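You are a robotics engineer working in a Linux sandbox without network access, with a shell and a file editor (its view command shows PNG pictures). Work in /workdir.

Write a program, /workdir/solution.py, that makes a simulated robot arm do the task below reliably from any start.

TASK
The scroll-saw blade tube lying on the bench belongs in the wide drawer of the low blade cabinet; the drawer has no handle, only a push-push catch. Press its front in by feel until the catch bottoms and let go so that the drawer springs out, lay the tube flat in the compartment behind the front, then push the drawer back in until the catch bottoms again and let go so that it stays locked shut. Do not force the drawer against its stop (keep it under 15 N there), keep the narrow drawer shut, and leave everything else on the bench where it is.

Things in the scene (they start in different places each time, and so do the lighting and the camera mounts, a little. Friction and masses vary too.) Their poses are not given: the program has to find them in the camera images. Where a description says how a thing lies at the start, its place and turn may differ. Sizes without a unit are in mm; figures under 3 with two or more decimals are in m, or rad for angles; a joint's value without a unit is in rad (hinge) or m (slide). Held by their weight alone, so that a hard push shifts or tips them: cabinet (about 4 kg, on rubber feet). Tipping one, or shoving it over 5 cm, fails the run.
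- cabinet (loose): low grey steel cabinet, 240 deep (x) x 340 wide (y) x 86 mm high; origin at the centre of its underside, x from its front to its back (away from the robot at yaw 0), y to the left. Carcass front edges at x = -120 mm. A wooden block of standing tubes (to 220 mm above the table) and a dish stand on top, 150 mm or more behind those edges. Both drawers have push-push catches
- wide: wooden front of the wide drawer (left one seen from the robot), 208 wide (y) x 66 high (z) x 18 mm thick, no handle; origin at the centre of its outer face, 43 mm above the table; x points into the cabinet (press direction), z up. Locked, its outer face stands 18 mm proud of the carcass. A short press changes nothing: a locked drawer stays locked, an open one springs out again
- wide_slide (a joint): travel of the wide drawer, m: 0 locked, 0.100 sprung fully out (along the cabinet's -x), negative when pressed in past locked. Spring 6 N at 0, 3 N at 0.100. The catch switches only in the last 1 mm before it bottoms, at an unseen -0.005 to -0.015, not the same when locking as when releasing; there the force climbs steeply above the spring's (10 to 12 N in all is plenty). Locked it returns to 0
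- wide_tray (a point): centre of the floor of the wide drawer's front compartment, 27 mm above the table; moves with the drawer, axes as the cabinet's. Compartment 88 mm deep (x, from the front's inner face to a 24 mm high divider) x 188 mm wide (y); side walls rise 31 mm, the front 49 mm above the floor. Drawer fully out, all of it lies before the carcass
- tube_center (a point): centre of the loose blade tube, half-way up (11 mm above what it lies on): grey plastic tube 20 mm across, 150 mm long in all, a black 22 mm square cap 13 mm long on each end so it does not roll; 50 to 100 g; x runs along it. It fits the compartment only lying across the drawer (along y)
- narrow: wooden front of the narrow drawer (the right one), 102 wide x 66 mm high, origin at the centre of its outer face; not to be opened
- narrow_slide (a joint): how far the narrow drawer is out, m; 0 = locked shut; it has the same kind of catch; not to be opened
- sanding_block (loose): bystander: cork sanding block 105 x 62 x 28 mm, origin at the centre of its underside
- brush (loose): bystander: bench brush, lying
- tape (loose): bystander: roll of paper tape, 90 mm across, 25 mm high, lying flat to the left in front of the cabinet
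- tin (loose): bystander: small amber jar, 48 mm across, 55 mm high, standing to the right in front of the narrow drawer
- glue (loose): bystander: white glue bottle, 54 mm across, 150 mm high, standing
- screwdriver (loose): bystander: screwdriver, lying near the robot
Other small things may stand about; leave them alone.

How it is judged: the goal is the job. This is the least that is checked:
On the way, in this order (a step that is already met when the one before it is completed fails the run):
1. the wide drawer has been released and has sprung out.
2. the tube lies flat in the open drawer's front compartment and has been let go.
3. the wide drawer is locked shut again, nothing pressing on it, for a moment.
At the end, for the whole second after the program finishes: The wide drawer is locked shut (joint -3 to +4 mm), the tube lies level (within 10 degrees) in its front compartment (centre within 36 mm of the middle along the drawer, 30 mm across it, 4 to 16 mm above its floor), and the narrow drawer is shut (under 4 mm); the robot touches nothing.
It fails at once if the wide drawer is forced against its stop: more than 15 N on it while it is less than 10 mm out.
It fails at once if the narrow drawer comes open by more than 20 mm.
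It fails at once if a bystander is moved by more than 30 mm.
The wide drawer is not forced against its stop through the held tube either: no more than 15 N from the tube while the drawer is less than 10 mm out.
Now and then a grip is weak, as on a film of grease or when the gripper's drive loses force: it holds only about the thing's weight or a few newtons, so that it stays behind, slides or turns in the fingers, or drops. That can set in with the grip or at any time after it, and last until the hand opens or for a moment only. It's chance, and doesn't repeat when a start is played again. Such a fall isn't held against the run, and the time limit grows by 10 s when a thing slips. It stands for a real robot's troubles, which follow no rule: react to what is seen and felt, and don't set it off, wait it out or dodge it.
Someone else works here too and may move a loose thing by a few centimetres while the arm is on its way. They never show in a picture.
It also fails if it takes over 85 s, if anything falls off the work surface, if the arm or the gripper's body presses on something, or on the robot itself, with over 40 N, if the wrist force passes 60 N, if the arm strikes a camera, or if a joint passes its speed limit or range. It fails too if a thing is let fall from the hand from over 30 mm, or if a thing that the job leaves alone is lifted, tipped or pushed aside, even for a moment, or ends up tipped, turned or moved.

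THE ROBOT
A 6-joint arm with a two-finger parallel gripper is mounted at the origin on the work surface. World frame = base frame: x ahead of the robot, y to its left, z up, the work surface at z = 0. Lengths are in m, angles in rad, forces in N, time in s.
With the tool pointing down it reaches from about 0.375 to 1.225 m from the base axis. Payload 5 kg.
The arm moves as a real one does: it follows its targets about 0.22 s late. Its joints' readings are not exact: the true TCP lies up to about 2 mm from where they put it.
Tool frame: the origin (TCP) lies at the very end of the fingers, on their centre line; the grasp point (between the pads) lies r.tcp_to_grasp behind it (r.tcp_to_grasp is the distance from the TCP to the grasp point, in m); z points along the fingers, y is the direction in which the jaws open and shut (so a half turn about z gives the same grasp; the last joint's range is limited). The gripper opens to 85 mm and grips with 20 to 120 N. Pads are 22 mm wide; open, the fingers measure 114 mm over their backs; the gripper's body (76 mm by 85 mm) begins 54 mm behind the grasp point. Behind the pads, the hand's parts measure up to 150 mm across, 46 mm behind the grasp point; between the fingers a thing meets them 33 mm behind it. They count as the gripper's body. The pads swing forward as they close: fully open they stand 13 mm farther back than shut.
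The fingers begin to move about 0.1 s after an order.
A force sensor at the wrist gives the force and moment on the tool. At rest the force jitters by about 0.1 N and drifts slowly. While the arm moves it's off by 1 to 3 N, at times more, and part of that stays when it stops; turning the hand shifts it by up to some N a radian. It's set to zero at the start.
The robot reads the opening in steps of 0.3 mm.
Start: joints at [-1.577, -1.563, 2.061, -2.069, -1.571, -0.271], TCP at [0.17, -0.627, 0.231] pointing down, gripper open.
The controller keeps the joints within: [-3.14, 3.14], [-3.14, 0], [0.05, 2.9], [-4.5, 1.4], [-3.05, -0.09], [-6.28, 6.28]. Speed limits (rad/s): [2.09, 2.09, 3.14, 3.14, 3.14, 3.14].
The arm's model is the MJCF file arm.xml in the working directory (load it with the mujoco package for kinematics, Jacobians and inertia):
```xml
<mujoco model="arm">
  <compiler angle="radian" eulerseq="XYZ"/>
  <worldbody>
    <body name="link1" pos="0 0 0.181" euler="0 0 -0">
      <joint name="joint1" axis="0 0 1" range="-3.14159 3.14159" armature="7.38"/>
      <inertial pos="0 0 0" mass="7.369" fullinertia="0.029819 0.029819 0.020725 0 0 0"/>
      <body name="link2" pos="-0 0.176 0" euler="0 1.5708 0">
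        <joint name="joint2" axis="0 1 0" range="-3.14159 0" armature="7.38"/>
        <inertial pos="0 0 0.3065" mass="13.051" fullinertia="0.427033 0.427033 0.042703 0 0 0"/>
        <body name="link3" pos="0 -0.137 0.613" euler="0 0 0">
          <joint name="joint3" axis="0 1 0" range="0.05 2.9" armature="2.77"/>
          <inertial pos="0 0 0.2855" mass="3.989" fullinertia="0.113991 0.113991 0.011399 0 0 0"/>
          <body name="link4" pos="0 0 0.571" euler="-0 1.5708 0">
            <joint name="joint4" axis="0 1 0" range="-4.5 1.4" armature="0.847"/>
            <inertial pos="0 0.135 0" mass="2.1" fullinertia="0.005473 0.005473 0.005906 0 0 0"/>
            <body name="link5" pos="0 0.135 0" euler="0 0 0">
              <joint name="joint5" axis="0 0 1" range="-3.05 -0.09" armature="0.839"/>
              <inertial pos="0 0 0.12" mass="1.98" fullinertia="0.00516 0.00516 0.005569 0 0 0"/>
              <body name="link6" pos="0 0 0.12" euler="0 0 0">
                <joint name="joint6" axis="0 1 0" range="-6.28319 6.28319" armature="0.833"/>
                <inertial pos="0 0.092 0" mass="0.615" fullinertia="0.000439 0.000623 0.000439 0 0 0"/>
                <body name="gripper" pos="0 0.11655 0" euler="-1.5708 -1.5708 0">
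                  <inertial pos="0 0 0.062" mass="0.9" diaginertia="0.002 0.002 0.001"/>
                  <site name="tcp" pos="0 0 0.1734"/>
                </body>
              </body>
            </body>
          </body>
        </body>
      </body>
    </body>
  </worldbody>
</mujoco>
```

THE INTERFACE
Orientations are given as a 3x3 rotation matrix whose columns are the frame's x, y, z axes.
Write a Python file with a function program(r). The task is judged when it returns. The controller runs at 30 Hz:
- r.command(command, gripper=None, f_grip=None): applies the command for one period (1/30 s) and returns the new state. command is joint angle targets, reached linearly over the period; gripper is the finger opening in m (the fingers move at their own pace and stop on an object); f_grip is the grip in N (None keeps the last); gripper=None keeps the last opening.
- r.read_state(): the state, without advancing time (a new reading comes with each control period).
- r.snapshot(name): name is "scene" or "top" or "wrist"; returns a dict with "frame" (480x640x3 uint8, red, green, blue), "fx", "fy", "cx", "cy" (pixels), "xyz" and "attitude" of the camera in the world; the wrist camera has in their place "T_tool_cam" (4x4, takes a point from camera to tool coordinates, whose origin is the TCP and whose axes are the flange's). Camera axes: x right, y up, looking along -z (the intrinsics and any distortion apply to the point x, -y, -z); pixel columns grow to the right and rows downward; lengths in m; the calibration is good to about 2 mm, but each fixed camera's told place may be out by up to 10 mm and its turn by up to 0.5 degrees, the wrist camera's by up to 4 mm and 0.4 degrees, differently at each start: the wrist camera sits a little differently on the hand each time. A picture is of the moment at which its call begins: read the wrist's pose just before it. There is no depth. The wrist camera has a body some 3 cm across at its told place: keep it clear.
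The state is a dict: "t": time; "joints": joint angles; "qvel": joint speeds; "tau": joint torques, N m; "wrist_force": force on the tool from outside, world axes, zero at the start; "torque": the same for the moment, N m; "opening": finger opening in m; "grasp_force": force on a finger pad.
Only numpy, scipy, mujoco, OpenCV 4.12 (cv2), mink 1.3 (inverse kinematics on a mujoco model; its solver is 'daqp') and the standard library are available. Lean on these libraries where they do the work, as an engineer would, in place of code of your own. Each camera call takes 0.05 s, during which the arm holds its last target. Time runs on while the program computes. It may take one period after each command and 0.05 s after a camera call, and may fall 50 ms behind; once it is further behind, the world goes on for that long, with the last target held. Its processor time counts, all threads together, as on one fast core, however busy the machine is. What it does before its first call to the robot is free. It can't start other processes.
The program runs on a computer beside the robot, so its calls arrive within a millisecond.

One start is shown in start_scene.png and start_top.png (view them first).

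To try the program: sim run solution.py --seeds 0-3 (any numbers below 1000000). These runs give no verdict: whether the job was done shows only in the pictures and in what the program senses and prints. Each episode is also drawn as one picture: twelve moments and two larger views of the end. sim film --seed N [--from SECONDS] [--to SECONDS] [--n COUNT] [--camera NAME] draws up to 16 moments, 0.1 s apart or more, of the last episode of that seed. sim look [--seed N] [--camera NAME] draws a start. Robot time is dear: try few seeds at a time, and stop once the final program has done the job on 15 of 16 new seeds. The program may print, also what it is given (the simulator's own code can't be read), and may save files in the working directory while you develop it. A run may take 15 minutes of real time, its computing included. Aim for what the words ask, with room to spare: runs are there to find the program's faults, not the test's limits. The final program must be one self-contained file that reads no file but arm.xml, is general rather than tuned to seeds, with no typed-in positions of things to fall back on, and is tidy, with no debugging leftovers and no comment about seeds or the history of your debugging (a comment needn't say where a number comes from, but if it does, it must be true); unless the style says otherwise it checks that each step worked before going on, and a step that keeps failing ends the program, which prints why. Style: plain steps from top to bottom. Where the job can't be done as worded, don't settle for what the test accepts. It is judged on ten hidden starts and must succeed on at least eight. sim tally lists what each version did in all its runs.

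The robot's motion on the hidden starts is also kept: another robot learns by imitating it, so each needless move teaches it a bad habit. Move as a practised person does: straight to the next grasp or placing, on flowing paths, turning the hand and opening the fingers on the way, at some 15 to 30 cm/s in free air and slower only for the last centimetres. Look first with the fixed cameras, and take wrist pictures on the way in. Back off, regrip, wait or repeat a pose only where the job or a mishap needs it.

View /workdir/start_scene.png

View /workdir/start_top.png

```bash
cd /workdir; ls -la; cat arm.xml | head -5; sim --help; sim run --help; sim look --help; sim film --help; nproc; python -V
```

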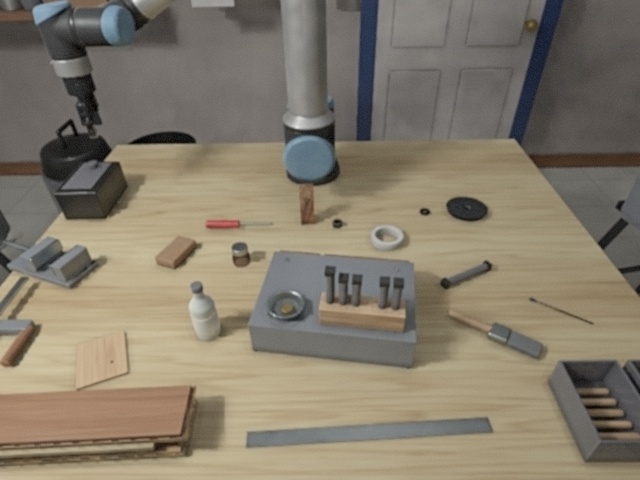

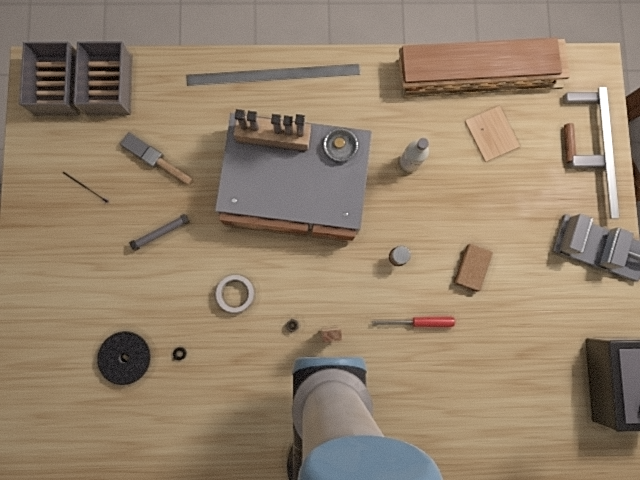

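```text
total 832
drwxr-xr-x  3 agent agent   4096 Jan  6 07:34 .
drwxr-xr-x 23 root  root    4096 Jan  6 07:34 ..
-rw-r--r--  1 agent agent   1916 Jan  1  1970 arm.xml
drwxr-xr-x  2 agent agent   4096 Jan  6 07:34 pics
-rw-r--r--  1 agent agent 391109 Jan  1  1970 start_scene.png
-rw-r--r--  1 agent agent 438878 Jan  1  1970 start_top.png
<mujoco model="arm">
  <compiler angle="radian" eulerseq="XYZ"/>
  <worldbody>
    <body name="link1" pos="0 0 0.181" euler="0 0 -0">
      <joint name="joint1" axis="0 0 1" range="-3.14159 3.14159" armature="7.38"/>
usage: sim [-h] {run,look,film,tally} ...

positional arguments:
  {run,look,film,tally}

options:
  -h, --help            show this help message and exit
usage: sim run [-h] [--seeds SEEDS] [--film] program

positional arguments:
  program

options:
  -h, --help     show this help message and exit
  --seeds SEEDS
  --film
usage: sim look [-h] [--seed SEED] [--camera CAMERA]

options:
  -h, --help       show this help message and exit
  --seed SEED
  --camera CAMERA
usage: sim film [-h] [--seed SEED] [--from START] [--to STOP] [--n N]
                [--camera CAMERA]

options:
  -h, --help       show this help message and exit
  --seed SEED
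  --from START
  --to STOP
  --n N
  --camera CAMERA
4
Python 3.13.15
```

```bash
cd /workdir; ls pics; for s in 1 2 3; do sim look --seed $s; done; sim look --seed 1 --camera wrist; ls -la pics
```

```text
picture: /workdir/pics/look_1.png
picture: /workdir/pics/look_2.png
picture: /workdir/pics/look_3.png
picture: /workdir/pics/look_4.png
total 1544
drwxr-xr-x 2 agent agent   4096 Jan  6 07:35 .
drwxr-xr-x 3 agent agent   4096 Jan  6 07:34 ..
-rw-r--r-- 1 agent agent 396707 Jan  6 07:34 look_1.png
-rw-r--r-- 1 agent agent 392583 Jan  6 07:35 look_2.png
-rw-r--r-- 1 agent agent 383165 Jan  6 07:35 look_3.png
-rw-r--r-- 1 agent agent 394118 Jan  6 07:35 look_4.png
```

View /workdir/pics/look_1.png

View /workdir/pics/look_2.png

View /workdir/pics/look_4.png

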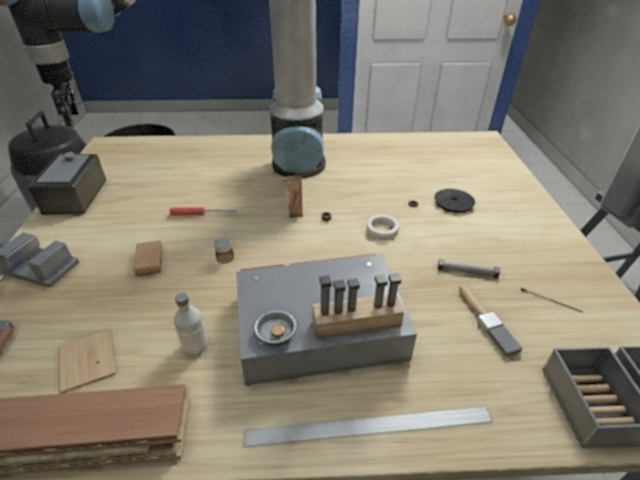

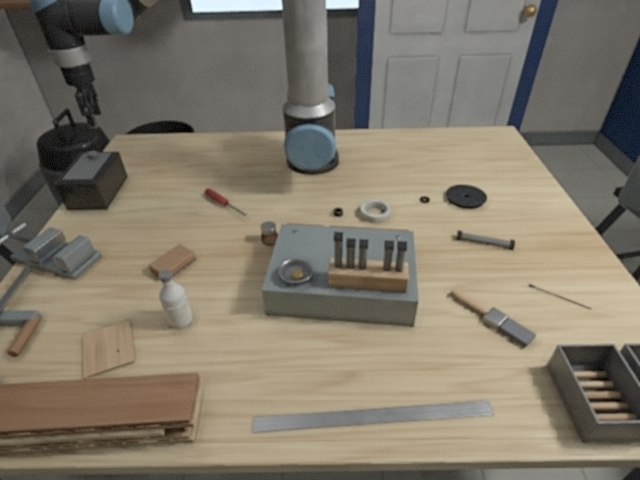

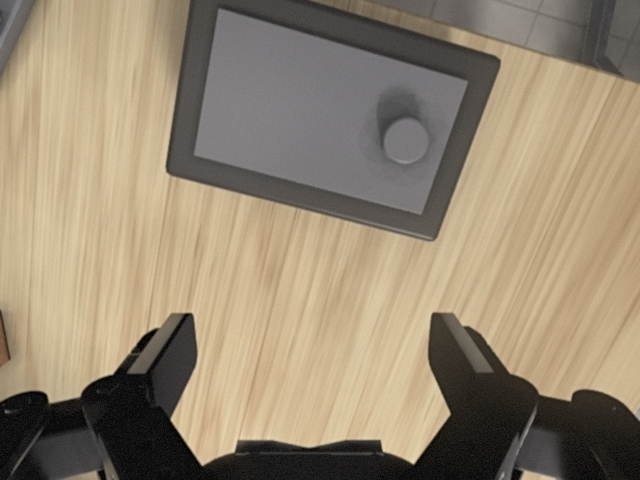

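```bash
cd /workdir; mkdir -p data; cat > grab.py <<'E'
import pickle, time, os, glob
def program(r):
    d={n:r.snapshot(n) for n in ("scene","top","wrist")}
    d['state']=r.read_state()
    k=len(glob.glob('data/start_*.pkl'))
    pickle.dump(d,open(f'data/start_{time.time_ns()}.pkl','wb'))
    for n in ("scene","top","wrist"):
        print(n,{k:v for k,v in d[n].items() if k!='frame'})
    print(d['state'], r.tcp_to_grasp, [a for a in dir(r) if not a.startswith('_')])
E
time sim run grab.py --seeds 0-1; ls data pics
```

```text
seed 0: ran (1.45 s)
  peaks (forces smoothed over 0.04 s; joint_speed as a share of its limit): {'wrist_N': 0.04, 'joint_speed': 0.0}
  printed:
    scene {'fx': 432.5463831075141, 'fy': 432.5463831075141, 'cx': 318.65899126221433, 'cy': 245.80804652902498, 'xyz': array([1.35344747, 0.02596505, 0.7858233 ]), 'attitude': array([[ 1.00503385e-02, -6.53478545e-01,  7.56878314e-01],
           [ 9.99911954e-01,  9.05673660e-06, -1.32696829e-02],
           [ 8.66459825e-03,  7.56945039e-01,  6.53421099e-01]])}
    top {'fx': 489.721491944107, 'fy': 489.721491944107, 'cx': 317.2206279373241, 'cy': 245.724118123742, 'xyz': array([0.36931645, 0.0275417 , 1.18960019]), 'attitude': array([[-0.01016883,  0.99064174, -0.13610854],
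           [-0.99994707, -0.00986124,  0.00293392],
           [ 0.00156426,  0.13613117,  0.99068959]])}
    wrist {'fx': 398.64384523414805, 'fy': 398.64384523414805, 'cx': 317.45184871352984, 'cy': 236.136623822367, 'T_tool_cam': array([[-1.22417085e-03,  9.54483275e-01,  2.98261931e-01,
             7.68894391e-02],
           [ 9.99999231e-01,  1.22733921e-03,  1.76674108e-04,
            -3.56448839e-04],
           [-1.97436080e-04,  2.98261918e-01, -9.54484044e-01,
            -1.42581456e-01],
           [ 0.00000000e+00,  0.00000000e+00,  0.00000000e+00,
             1.00000000e+00]])}
    {'t': 0.15, 'joints': array([-1.57700159, -1.56329667,  2.0611988 , -2.06880553, -1.57079932,
           -0.27099875]), 'qvel': array([-1.00337459e-04,  8.60335884e-05,  7.70024189e-04, -3.47903754e-04,
           -4.13941436e-04,  4.48995287e-04]), 'tau': array([ 1.03144441e-01, -4.22619787e+01, -4.14316849e+01, -4.13256462e+00,
            1.18610793e-02, -4.73531679e-02]), 'wrist_force': array([-0.01131344,  0.08815548, -0.04088104]), 'torque': array([ 0.00353933, -0.00704865,  0.00273449]), 'grasp_force': 0.0, 'opening': 0.085544} 0.0187 ['MotionError', 'command', 'read_state', 'snapshot', 'tcp_to_grasp']
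seed 1: ran (1.45 s)
  peaks (forces smoothed over 0.04 s; joint_speed as a share of its limit): {'wrist_N': 0.04, 'joint_speed': 0.0}
  printed:
    scene {'fx': 432.5463831075141, 'fy': 432.5463831075141, 'cx': 318.65899126221433, 'cy': 245.80804652902498, 'xyz': array([1.35797135, 0.00571967, 0.74361789]), 'attitude': array([[ 0.04209269, -0.63772176,  0.76911583],
           [ 0.99906716,  0.01943505, -0.03856282],
           [ 0.00964455,  0.77002158,  0.63794494]])}
    top {'fx': 489.721491944107, 'fy': 489.721491944107, 'cx': 317.2206279373241, 'cy': 245.724118123742, 'xyz': array([0.34686332, 0.03962418, 1.20748361]), 'attitude': array([[-0.0198453 ,  0.98917833, -0.14536983],
           [-0.99978311, -0.02055256, -0.00336488],
           [-0.00631619,  0.14527152,  0.98937166]])}
    wrist {'fx': 398.64384523414805, 'fy': 398.64384523414805, 'cx': 317.45184871352984, 'cy': 236.136623822367, 'T_tool_cam': array([[-1.22417085e-03,  9.54483275e-01,  2.98261931e-01,
             7.68894055e-02],
           [ 9.99999231e-01,  1.22733921e-03,  1.76674108e-04,
            -3.56367705e-04],
           [-1.97436080e-04,  2.98261918e-01, -9.54484044e-01,
            -1.42580971e-01],
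           [ 0.00000000e+00,  0.00000000e+00,  0.00000000e+00,
             1.00000000e+00]])}
    {'t': 0.15, 'joints': array([-1.57699826, -1.56329802,  2.06119594, -2.06879044, -1.57080092,
           -0.27099904]), 'qvel': array([-3.42066058e-04,  9.28330796e-04,  2.49897958e-06, -5.50234013e-04,
           -4.90309315e-04, -5.08050632e-04]), 'tau': array([-4.59274694e-02, -4.23203268e+01, -4.14157946e+01, -4.24799860e+00,
            1.46415096e-02, -2.31590725e-03]), 'wrist_force': array([0.06584917, 0.00971379, 0.01574007]), 'torque': array([ 0.00936021, -0.00197873,  0.00686941]), 'grasp_force': 0.0, 'opening': 0.085544} 0.0187 ['MotionError', 'command', 'read_state', 'snapshot', 'tcp_to_grasp']
2 run
data:
start_1799220926015014470.pkl
start_1799220927142704337.pkl

pics:
look_1.png
look_2.png
look_3.png
look_4.png

real	0m5.486s
user	0m0.040s
sys	0m0.000s
```

```bash
cd /workdir; sed -i '/print/d;/for n in ("scene","top","wrist"):$/d' grab.py; cat grab.py; sim run grab.py --seeds 2-15 | tail -3; i=0; for f in $(ls data/start_*.pkl|sort); do mv $f data/s$i.pkl; i=$((i+1)); done
cat > mont.py <<'E'
import pickle,cv2,numpy as np
ims=[]
for i in range(16):
    d=pickle.load(open(f'data/s{i}.pkl','rb'))
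    ims.append(cv2.resize(d['top']['frame'][60:400,60:520,::-1],None,fx=1.0,fy=1.0))
cv2.imwrite('m.png',np.vstack([np.hstack(ims[i*4:i*4+4]) for i in range(4)]))
E
python mont.py
```

View /workdir/m.png

```text
import pickle, time, os, glob
def program(r):
    d={n:r.snapshot(n) for n in ("scene","top","wrist")}
    d['state']=r.read_state()
    k=len(glob.glob('data/start_*.pkl'))
    pickle.dump(d,open(f'data/start_{time.time_ns()}.pkl','wb'))
seed 15: ran (1.45 s)
  peaks (forces smoothed over 0.04 s; joint_speed as a share of its limit): {'wrist_N': 0.04, 'joint_speed': 0.0}
14 run
```

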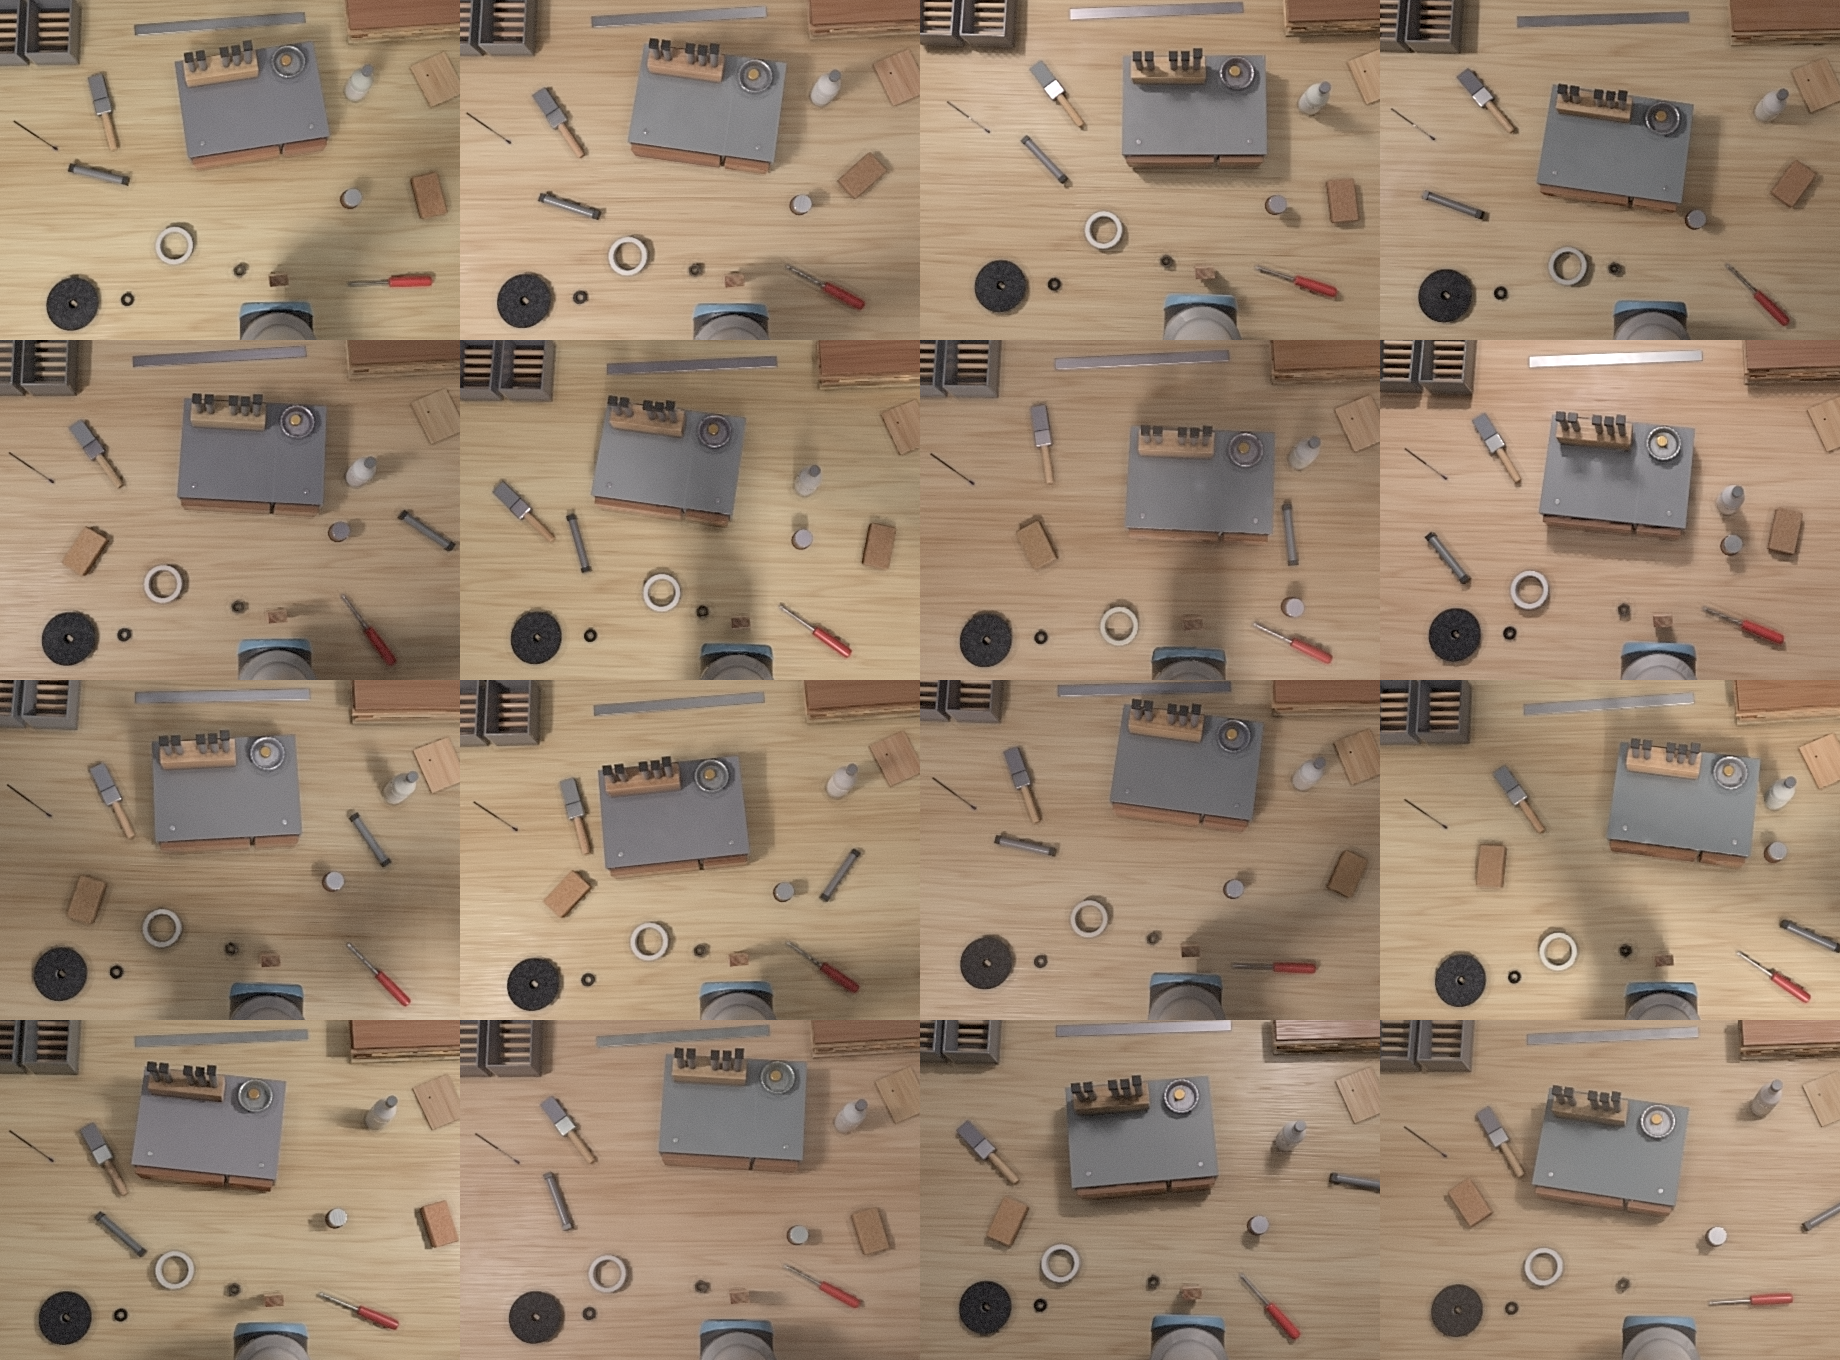

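```bash
cd /workdir; cat > z.py <<'E'
import pickle,cv2,numpy as np
d=pickle.load(open('data/s6.pkl','rb'));e=pickle.load(open('data/s7.pkl','rb'))
f=lambda a:cv2.resize(a[:,:,::-1],None,fx=3,fy=3,interpolation=cv2.INTER_CUBIC)
cv2.imwrite('m.png',np.vstack([np.hstack([f(d['top']['frame'][120:380,220:500]),f(d['scene']['frame'][140:400,150:430])]),np.hstack([f(e['top']['frame'][110:370,90:370]),f(e['scene']['frame'][140:400,240:520])])]))
E
python z.py
```

View /workdir/m.png

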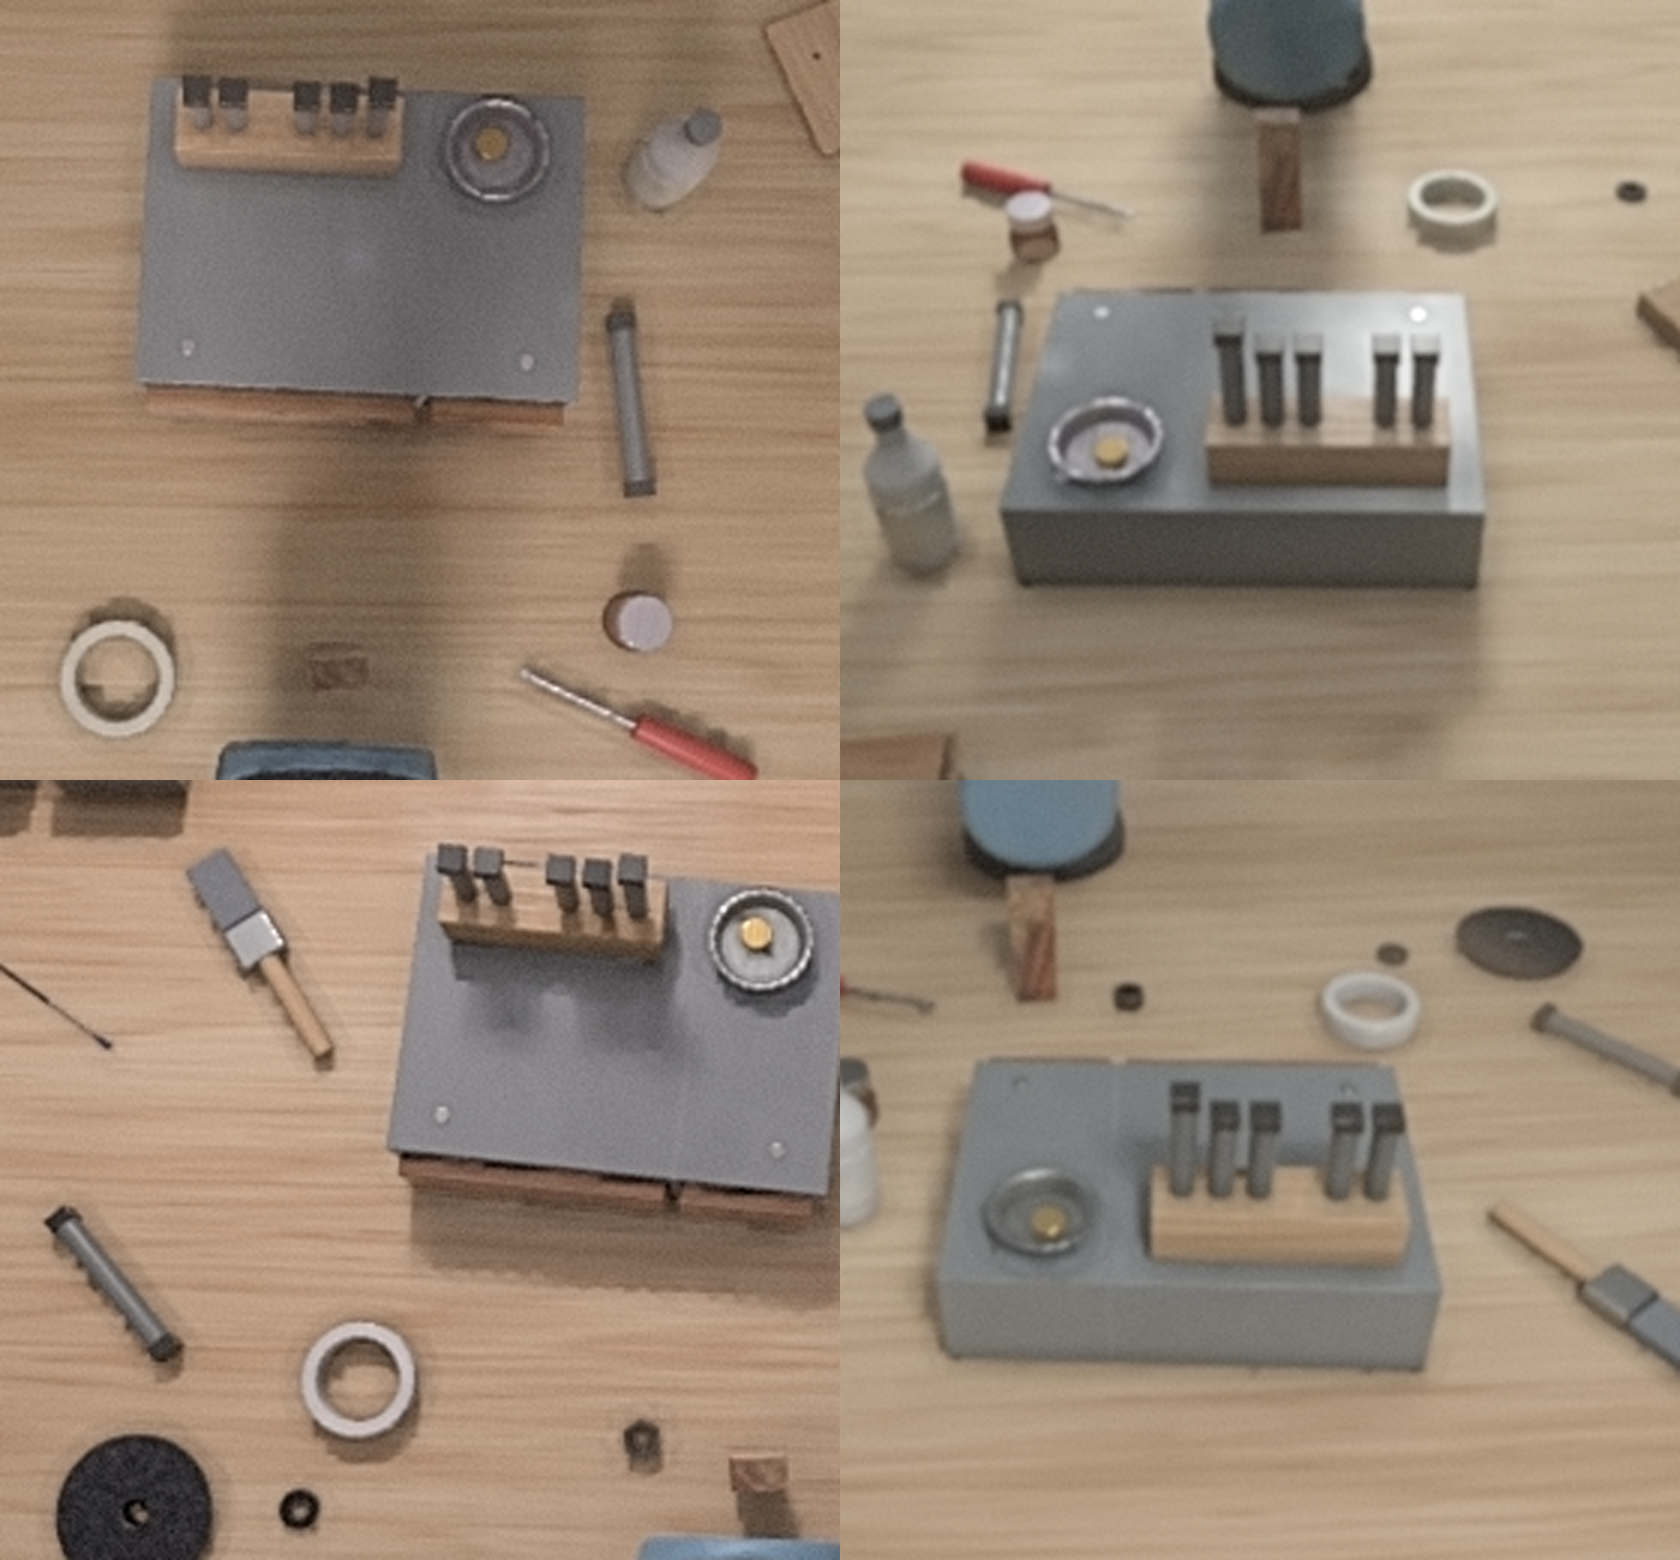

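```bash
cd /workdir; cat > p1.py <<'E'
import pickle,cv2,numpy as np,time
def proj(c,P):
    q=(P-c['xyz'])@c['attitude']
    return np.stack([c['cx']+c['fx']*q[...,0]/-q[...,2],c['cy']+c['fy']*q[...,1]/q[...,2]],-1)
def rect(c,img,z,res=.002):
    xs=np.arange(1.1,.2,-res);ys=np.arange(.65,-.65,-res)
    X,Y=np.meshgrid(xs,ys,indexing='ij')
    uv=proj(c,np.stack([X,Y,X*0+z],-1)).astype(np.float32)
    return cv2.remap(img,uv[...,0],uv[...,1],cv2.INTER_LINEAR)
ims=[]
for i in range(16):
    d=pickle.load(open(f'data/s{i}.pkl','rb'))
    row=[]
    for n in('top','scene'):
        f=cv2.GaussianBlur(d[n]['frame'].astype(np.float32),(0,0),.7)+8
        g=np.log(f[...,2]/f[...,0]); w=np.median(g[150:400]); 
        print(i,n,round(w,2),np.percentile(g[150:400],[5,25,75,90,97]).round(2))
        row.append(rect(d[n],np.clip((g-w)/.6*255+40,0,255).astype(np.uint8),.011))
    ims.append(np.hstack(row))
cv2.imwrite('m.png',cv2.resize(np.vstack([np.hstack([ims[a],ims[b]]) for a,b in ((0,3),(6,7),(8,11),(14,15))]),None,fx=.75,fy=.75,interpolation=cv2.INTER_AREA))
E
python p1.py
```

View /workdir/m.png

```text
0 top -0.33 [-0.42 -0.36 -0.3  -0.08  0.01]
0 scene -0.23 [-0.31 -0.26 -0.14  0.01  0.06]
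1 top -0.32 [-0.38 -0.34 -0.3  -0.06  0.  ]
1 scene -0.21 [-0.31 -0.24 -0.14 -0.01  0.05]
2 top -0.33 [-0.39 -0.35 -0.29 -0.07 -0.01]
2 scene -0.27 [-0.35 -0.29 -0.18 -0.03  0.03]
3 top -0.33 [-0.41 -0.36 -0.29 -0.03  0.01]
3 scene -0.25 [-0.35 -0.27 -0.21 -0.04  0.05]
4 top -0.32 [-0.39 -0.35 -0.28 -0.03  0.02]
4 scene -0.25 [-0.34 -0.28 -0.19 -0.02  0.05]
5 top -0.34 [-0.4  -0.36 -0.31 -0.06  0.  ]
5 scene -0.24 [-0.33 -0.27 -0.17 -0.02  0.03]
6 top -0.35 [-0.42 -0.38 -0.31 -0.05 -0.01]
6 scene -0.25 [-0.31 -0.27 -0.18 -0.02  0.03]
7 top -0.34 [-0.39 -0.36 -0.31 -0.03  0.01]
7 scene -0.28 [-0.35 -0.3  -0.23 -0.03  0.03]
8 top -0.33 [-0.41 -0.36 -0.3  -0.04  0.  ]
8 scene -0.21 [-0.27 -0.23 -0.13 -0.    0.05]
9 top -0.34 [-0.42 -0.37 -0.3  -0.06 -0.  ]
9 scene -0.22 [-0.31 -0.24 -0.15  0.01  0.07]
10 top -0.33 [-0.41 -0.35 -0.3  -0.13  0.  ]
10 scene -0.21 [-0.35 -0.24 -0.15 -0.01  0.04]
11 top -0.33 [-0.38 -0.34 -0.3  -0.05  0.01]
11 scene -0.23 [-0.32 -0.25 -0.15 -0.    0.04]
12 top -0.32 [-0.39 -0.34 -0.27 -0.05  0.  ]
12 scene -0.25 [-0.32 -0.27 -0.18  0.01  0.04]
13 top -0.32 [-0.39 -0.35 -0.29 -0.11  0.01]
13 scene -0.23 [-0.3  -0.26 -0.13  0.02  0.07]
14 top -0.31 [-0.38 -0.33 -0.28 -0.03  0.  ]
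14 scene -0.24 [-0.34 -0.26 -0.17 -0.02  0.03]
15 top -0.32 [-0.39 -0.34 -0.29 -0.08  0.01]
15 scene -0.25 [-0.33 -0.27 -0.19  0.01  0.08]
```

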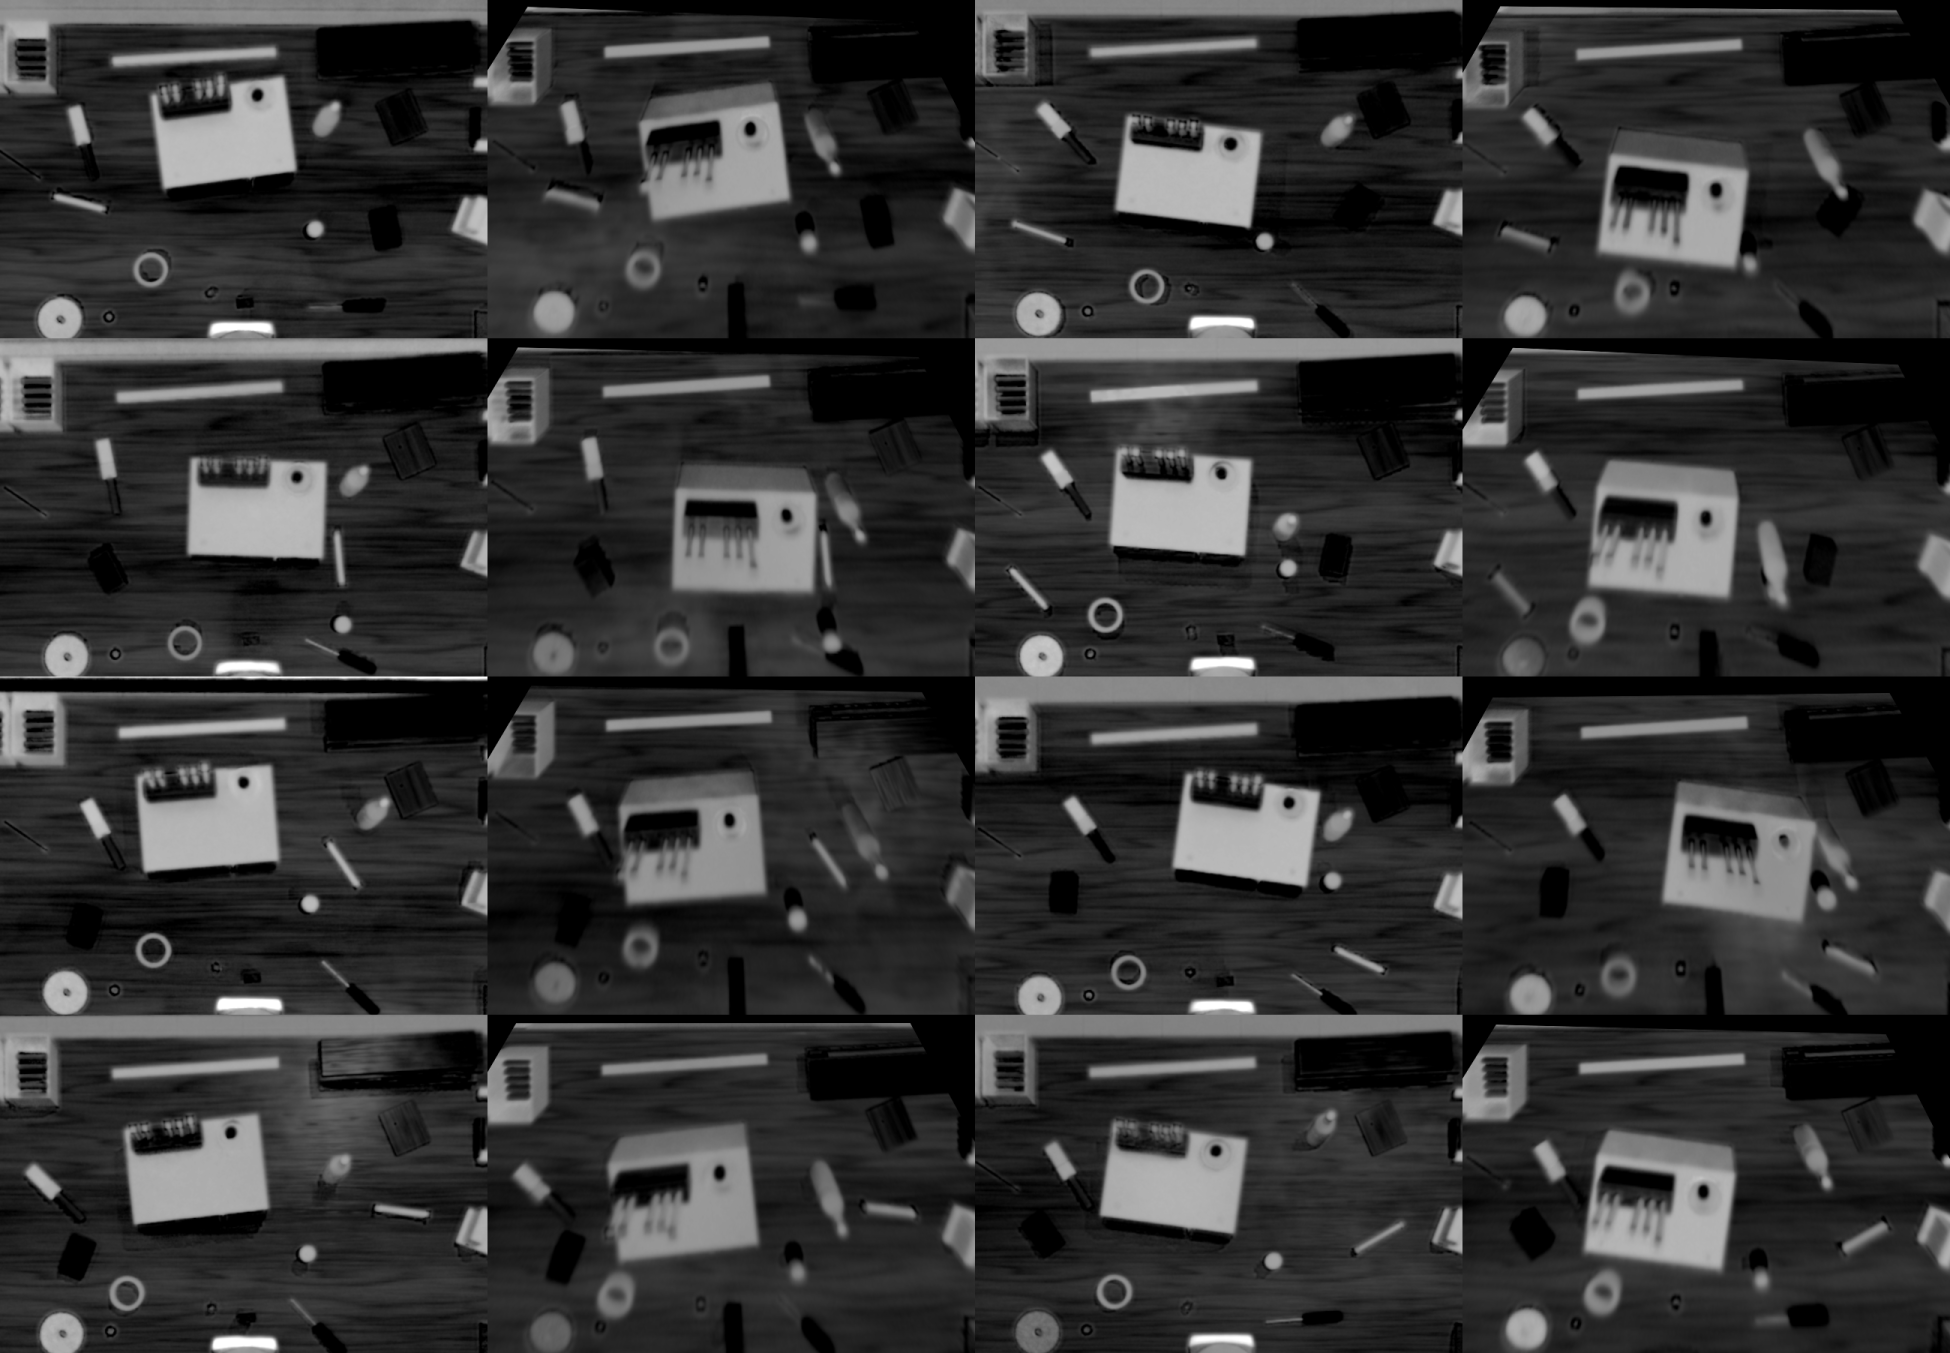

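```bash
cd /workdir; cat > lib.py <<'E'
import cv2, mink, mujoco, numpy as np
from scipy.spatial.transform import Rotation
cv2.setNumThreads(1)
DT=1/30
def rot2(a): return np.array([[np.cos(a),-np.sin(a)],[np.sin(a),np.cos(a)]])
def at(pose,x,y): return pose[:2]+rot2(pose[2])@[x,y]
def attitude(p): return Rotation.from_euler('ZYX',[p[3],-p[4],np.pi+p[5]]).as_matrix()
class View:
    def __init__(s,shot,tool=None):
        if tool is None: s.R,s.p=shot['attitude'],shot['xyz']
        else:
            T=tool@shot['T_tool_cam']; s.R,s.p=T[:3,:3],T[:3,3]
        s.K=np.array([[shot['fx'],0,shot['cx']],[0,shot['fy'],shot['cy']],[0,0,1]])@np.diag([1,-1,-1])@s.R.T
        s.frame=shot['frame']
        f=cv2.GaussianBlur(shot['frame'].astype(np.float32),(3,3),.7)+8
        s.grey=np.clip((np.log(f[...,2]/f[...,0])+.16)/.12,-1,1)
        s.light=np.log(f[...,1])
    def px(s,P):
        q=(np.asarray(P)-s.p)@s.K.T; return q[...,:2]/q[...,2:]
    def plan(s,img,pose,z,half,res):
        n=np.round(np.array(half)/res).astype(int)
        A=np.zeros((3,3)); A[:2,:2]=rot2(pose[2])*res; A[:2,2]=at(pose,*(-n*res)); A[2,2]=z; A[:,2]-=s.p
        return cv2.warpPerspective(img,s.K@A,tuple(2*n+1),flags=cv2.INTER_LINEAR|cv2.WARP_INVERSE_MAP)
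def paint(half,res,boxes):
    n=np.round(np.array(half)/res).astype(int)
    x,y=np.arange(-n[0],n[0]+1)*res,np.arange(-n[1],n[1]+1)*res
    cover=lambda v,a,b:np.clip((np.minimum(v+res/2,b)-np.maximum(v-res/2,a))/res,0,1)
    return sum(w*np.outer(cover(y,y0,y1),cover(x,x0,x1)) for x0,x1,y0,y1,w in boxes).astype(np.float32)
def search(view,layers,half,z,guess,span,yaws,res):
    best=(-9,guess)
    T=[paint(half,res,b) for _,b in layers]
    for yaw in yaws:
        pose=np.array([*guess[:2],yaw])
        S=sum(cv2.matchTemplate(view.plan(im,pose,z,np.add(half,span),res),t,cv2.TM_CCORR)/np.abs(t).sum() for (im,_),t in zip(layers,T))
        _,v,_,(i,j)=cv2.minMaxLoc(S)
        if v>best[0]: best=(v,np.array([*at(pose,(i-(S.shape[1]-1)/2)*res,(j-(S.shape[0]-1)/2)*res),yaw]))
    return best
CAB=[(-.12,.12,-.17,.17,2),(-.135,.135,-.185,.185,-1),(-.105,.105,-.155,.155,-1)]
def cab_top(v):
    L=[(v.grey,CAB)]
    s,p=search(v,L,(.136,.192),.086,[.75,0,0],.32,np.radians(np.arange(-30,31,5)),.008)
    return search(v,L,(.136,.186),.086,p,.016,p[2]+np.radians(np.arange(-4,4.1,.5)),.002)
TG=[(-.07,.07,-.008,.008,3.5),(-.07,.07,-.022,.022,-1),(-.07,.07,-.013,.013,1),(-.07,.07,-.008,.008,-2),(.08,.096,-.01,.01,-3),(-.096,-.08,-.01,.01,-3)]
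TL=[(.062,.075,-.011,.011,-1),(-.075,-.062,-.011,.011,-1),(.05,.06,-.007,.007,1),(-.06,-.05,-.007,.007,1),(.077,.084,-.0105,.0105,1),(-.084,-.077,-.0105,.0105,1)]
def tube_top(v):
    L=[(v.grey,TG),(v.light,TL)]
    s,p=search(v,L,(.096,.024),.014,[.65,0,0],.6,np.radians(np.arange(0,180,7.5)),.004)
    return search(v,L,(.096,.024),.014,p,.012,p[2]+np.radians(np.arange(-6,6.1,1)),.001)
class Arm:
    def __init__(s,r):
        s.r=r; s.m=mujoco.MjModel.from_xml_path('arm.xml')
        s.ik=mink.Configuration(s.m); s.fk=mink.Configuration(s.m)
        s.task=mink.FrameTask('tcp','site',1.,.3)
        s.state=r.read_state(); s.ik.update(s.state['joints'])
        T=s.tool(); s.goal=np.array([*T[:3,3],np.arctan2(T[1,0],T[0,0]),0,0]); s.moves=[]; s.opening=None; s.log=[]; s.tag=''
    def tool(s):
        s.fk.update(s.state['joints']); return s.fk.get_transform_frame_to_world('tcp','site').as_matrix()
    def go(s,goal,T):
        goal=np.array(goal,float); s.moves.append((s.state['t'],T,goal-s.goal)); s.goal=goal
    def target(s,t):
        p=s.goal.copy()
        for t0,T,d in s.moves:
            u=np.clip((t-t0)/T,0,1); p-=d*(1-u**3*(10-15*u+6*u*u))
        return p
    def step(s):
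        t=s.state['t']+DT; p=s.target(t); s.moves=[m for m in s.moves if m[0]+m[1]>t]
        s.task.set_target(mink.SE3.from_rotation_and_translation(mink.SO3.from_matrix(attitude(p)),p[:3]))
        for _ in range(2): s.ik.integrate_inplace(mink.solve_ik(s.ik,[s.task],1.,'daqp',1e-8),1.)
        s.state=s.r.command(s.ik.q,s.opening,40)
        st=s.state; s.log.append((s.tag,st['t'],p,s.tool()[:3,3],st['wrist_force'],st['opening'],st['grasp_force'],st['torque']))
    def run(s,T):
        e=s.state['t']+T
        while s.state['t']<e-1e-6: s.step()
E
cat > t1.py <<'E'
from lib import *
import pickle,time
for i in range(16):
    d=pickle.load(open(f'data/s{i}.pkl','rb')); t=time.time(); v=View(d['top'])
    a,c=cab_top(v); t1=time.time(); b,u=tube_top(v)
    print(i,round(a,2),c.round(3),round(b,2),u.round(3),(rot2(-c[2])@(u[:2]-c[:2])).round(3),round(t1-t,3),round(time.time()-t1,3))
E
python t1.py
```

```text
0 0.77 [0.723 0.054 0.131] 1.13 [0.559 0.437 1.326] [-0.113  0.402] 0.052 0.121
1 0.78 [ 0.719  0.044 -0.157] 1.09 [0.485 0.382 1.257] [-0.284  0.297] 0.034 0.126
2 0.77 [0.696 0.012 0.017] 0.96 [0.567 0.381 0.803] [-0.122  0.371] 0.032 0.12
3 0.81 [ 0.626  0.079 -0.122] 0.77 [1.131 0.307 0.052] [0.473 0.288] 0.032 0.115
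4 0.8 [ 0.687  0.036 -0.079] 1.15 [ 0.498 -0.387  0.951] [-0.155 -0.436] 0.033 0.118
5 0.76 [ 0.685  0.16  -0.14 ] 1.01 [0.482 0.388 0.323] [-0.233  0.198] 0.032 0.12
6 0.78 [ 0.632 -0.03  -0.035] 0.94 [ 0.514 -0.253  0.096] [-0.11  -0.227] 0.032 0.111
7 0.79 [ 0.644  0.098 -0.079] 1.12 [0.434 0.506 0.75 ] [-0.242  0.391] 0.028 0.116
8 0.78 [0.702 0.094 0.079] 1.16 [ 0.599 -0.263  0.602] [-0.13  -0.348] 0.029 0.103
9 0.78 [0.664 0.135 0.079] 0.96 [ 0.509 -0.269  2.487] [-0.186 -0.391] 0.029 0.119
10 0.75 [ 0.748  0.004 -0.122] 0.99 [1.073 0.512 3.011] [0.261 0.544] 0.035 0.129
11 0.78 [ 0.673 -0.066 -0.148] 1.1 [ 0.345 -0.374  1.143] [-0.28  -0.353] 0.031 0.126
12 0.77 [ 0.716  0.143 -0.113] 1.07 [0.457 0.361 0.881] [-0.282  0.187] 0.037 0.122
13 0.76 [ 0.758 -0.001 -0.079] 0.83 [0.542 0.436 0.375] [-0.25   0.418] 0.031 0.111
14 0.78 [0.671 0.122 0.105] 1.12 [ 0.577 -0.419  1.44 ] [-0.15  -0.528] 0.03 0.11
15 0.78 [ 0.648  0.115 -0.14 ] 0.82 [ 0.03  -0.147  3.115] [-0.576 -0.346] 0.028 0.101
```

```bash
cd /workdir; cat lib.py > ex.py; cat >> ex.py <<'E'
import pickle
def program(r):
    v=View(r.snapshot('top')); _,cab=cab_top(v); _,tube=tube_top(v)
    a=Arm(r); pics=[]
    def pic(n='wrist'):
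        a.state=r.read_state(); T=a.tool(); pics.append((a.tag,n,a.state['t'],T,r.snapshot(n))); a.state=r.read_state()
    def P(x,z,tilt=.26): return [*at(cab,x,.057),z,cab[2],tilt,0]
    def press(speed,lim):
        f0=a.state['wrist_force']; ax=np.array([np.cos(cab[2]),np.sin(cab[2]),0])
        for i in range(600):
            a.goal[:3]+=ax*speed*DT; a.step()
            if -(a.state['wrist_force']-f0)@ax>lim: break
        a.run(.5)
    try:
        a.opening=0.0; a.tag='go'
        a.go(P(-.2,.22),3.); a.run(2.0); pic(); a.run(.4); pic(); a.go(P(-.175,.05),1.5)
        for i in range(5): a.run(.3); pic()
        a.run(.3); a.tag='press'; press(.005,9.5); pic()
        a.tag='back'; a.go(P(-.275,.05),1.2); a.run(1.2); pic(); a.go(P(-.26,.2),1.); a.run(.5);pic(); a.run(.6); pic(); pic('top'); pic('scene')
        a.tag='totube'; a.opening=.05
        yaw=(tube[2]+np.pi/2)%np.pi-np.pi/2
        a.go([*tube[:2],.18,yaw,0,0],2.); a.run(1.5); pic(); a.run(.6); pic(); pic('top')
        a.go([*tube[:2],.006,yaw,0,0],1.5)
        for i in range(5): a.run(.3); pic()
        a.run(.2); a.tag='grip'; a.opening=0; a.run(1.); pic()
        a.tag='carry'; a.go([*tube[:2],.18,yaw,0,0],1.2); a.run(.8); pic()
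        a.go([*at(cab,-.173,.057),.18,cab[2]+np.pi/2,0,0],2.); a.run(1.4);pic(); a.run(.9); pic()
        a.go([*at(cab,-.173,.057),.09,cab[2]+np.pi/2,0,0],1.); a.run(.6); pic(); a.run(.7); pic(); pic('scene'); pic('top')
    finally:
        pickle.dump((cab,tube,a.log,pics),open('data/ex.pkl','wb'))
E
sim run ex.py --seeds 0; ls pics
```

```text
seed 0: ran (25.82 s, 0.16 s of it while the program computed)
  peaks (forces smoothed over 0.04 s; joint_speed as a share of its limit): {'wrist_N': 17.9, 'joint_speed': 0.58}
seed 0 drawn, picture: /workdir/pics/film_17_0.png
1 run
film_17_0.png
look_1.png
look_2.png
look_3.png
look_4.png
```

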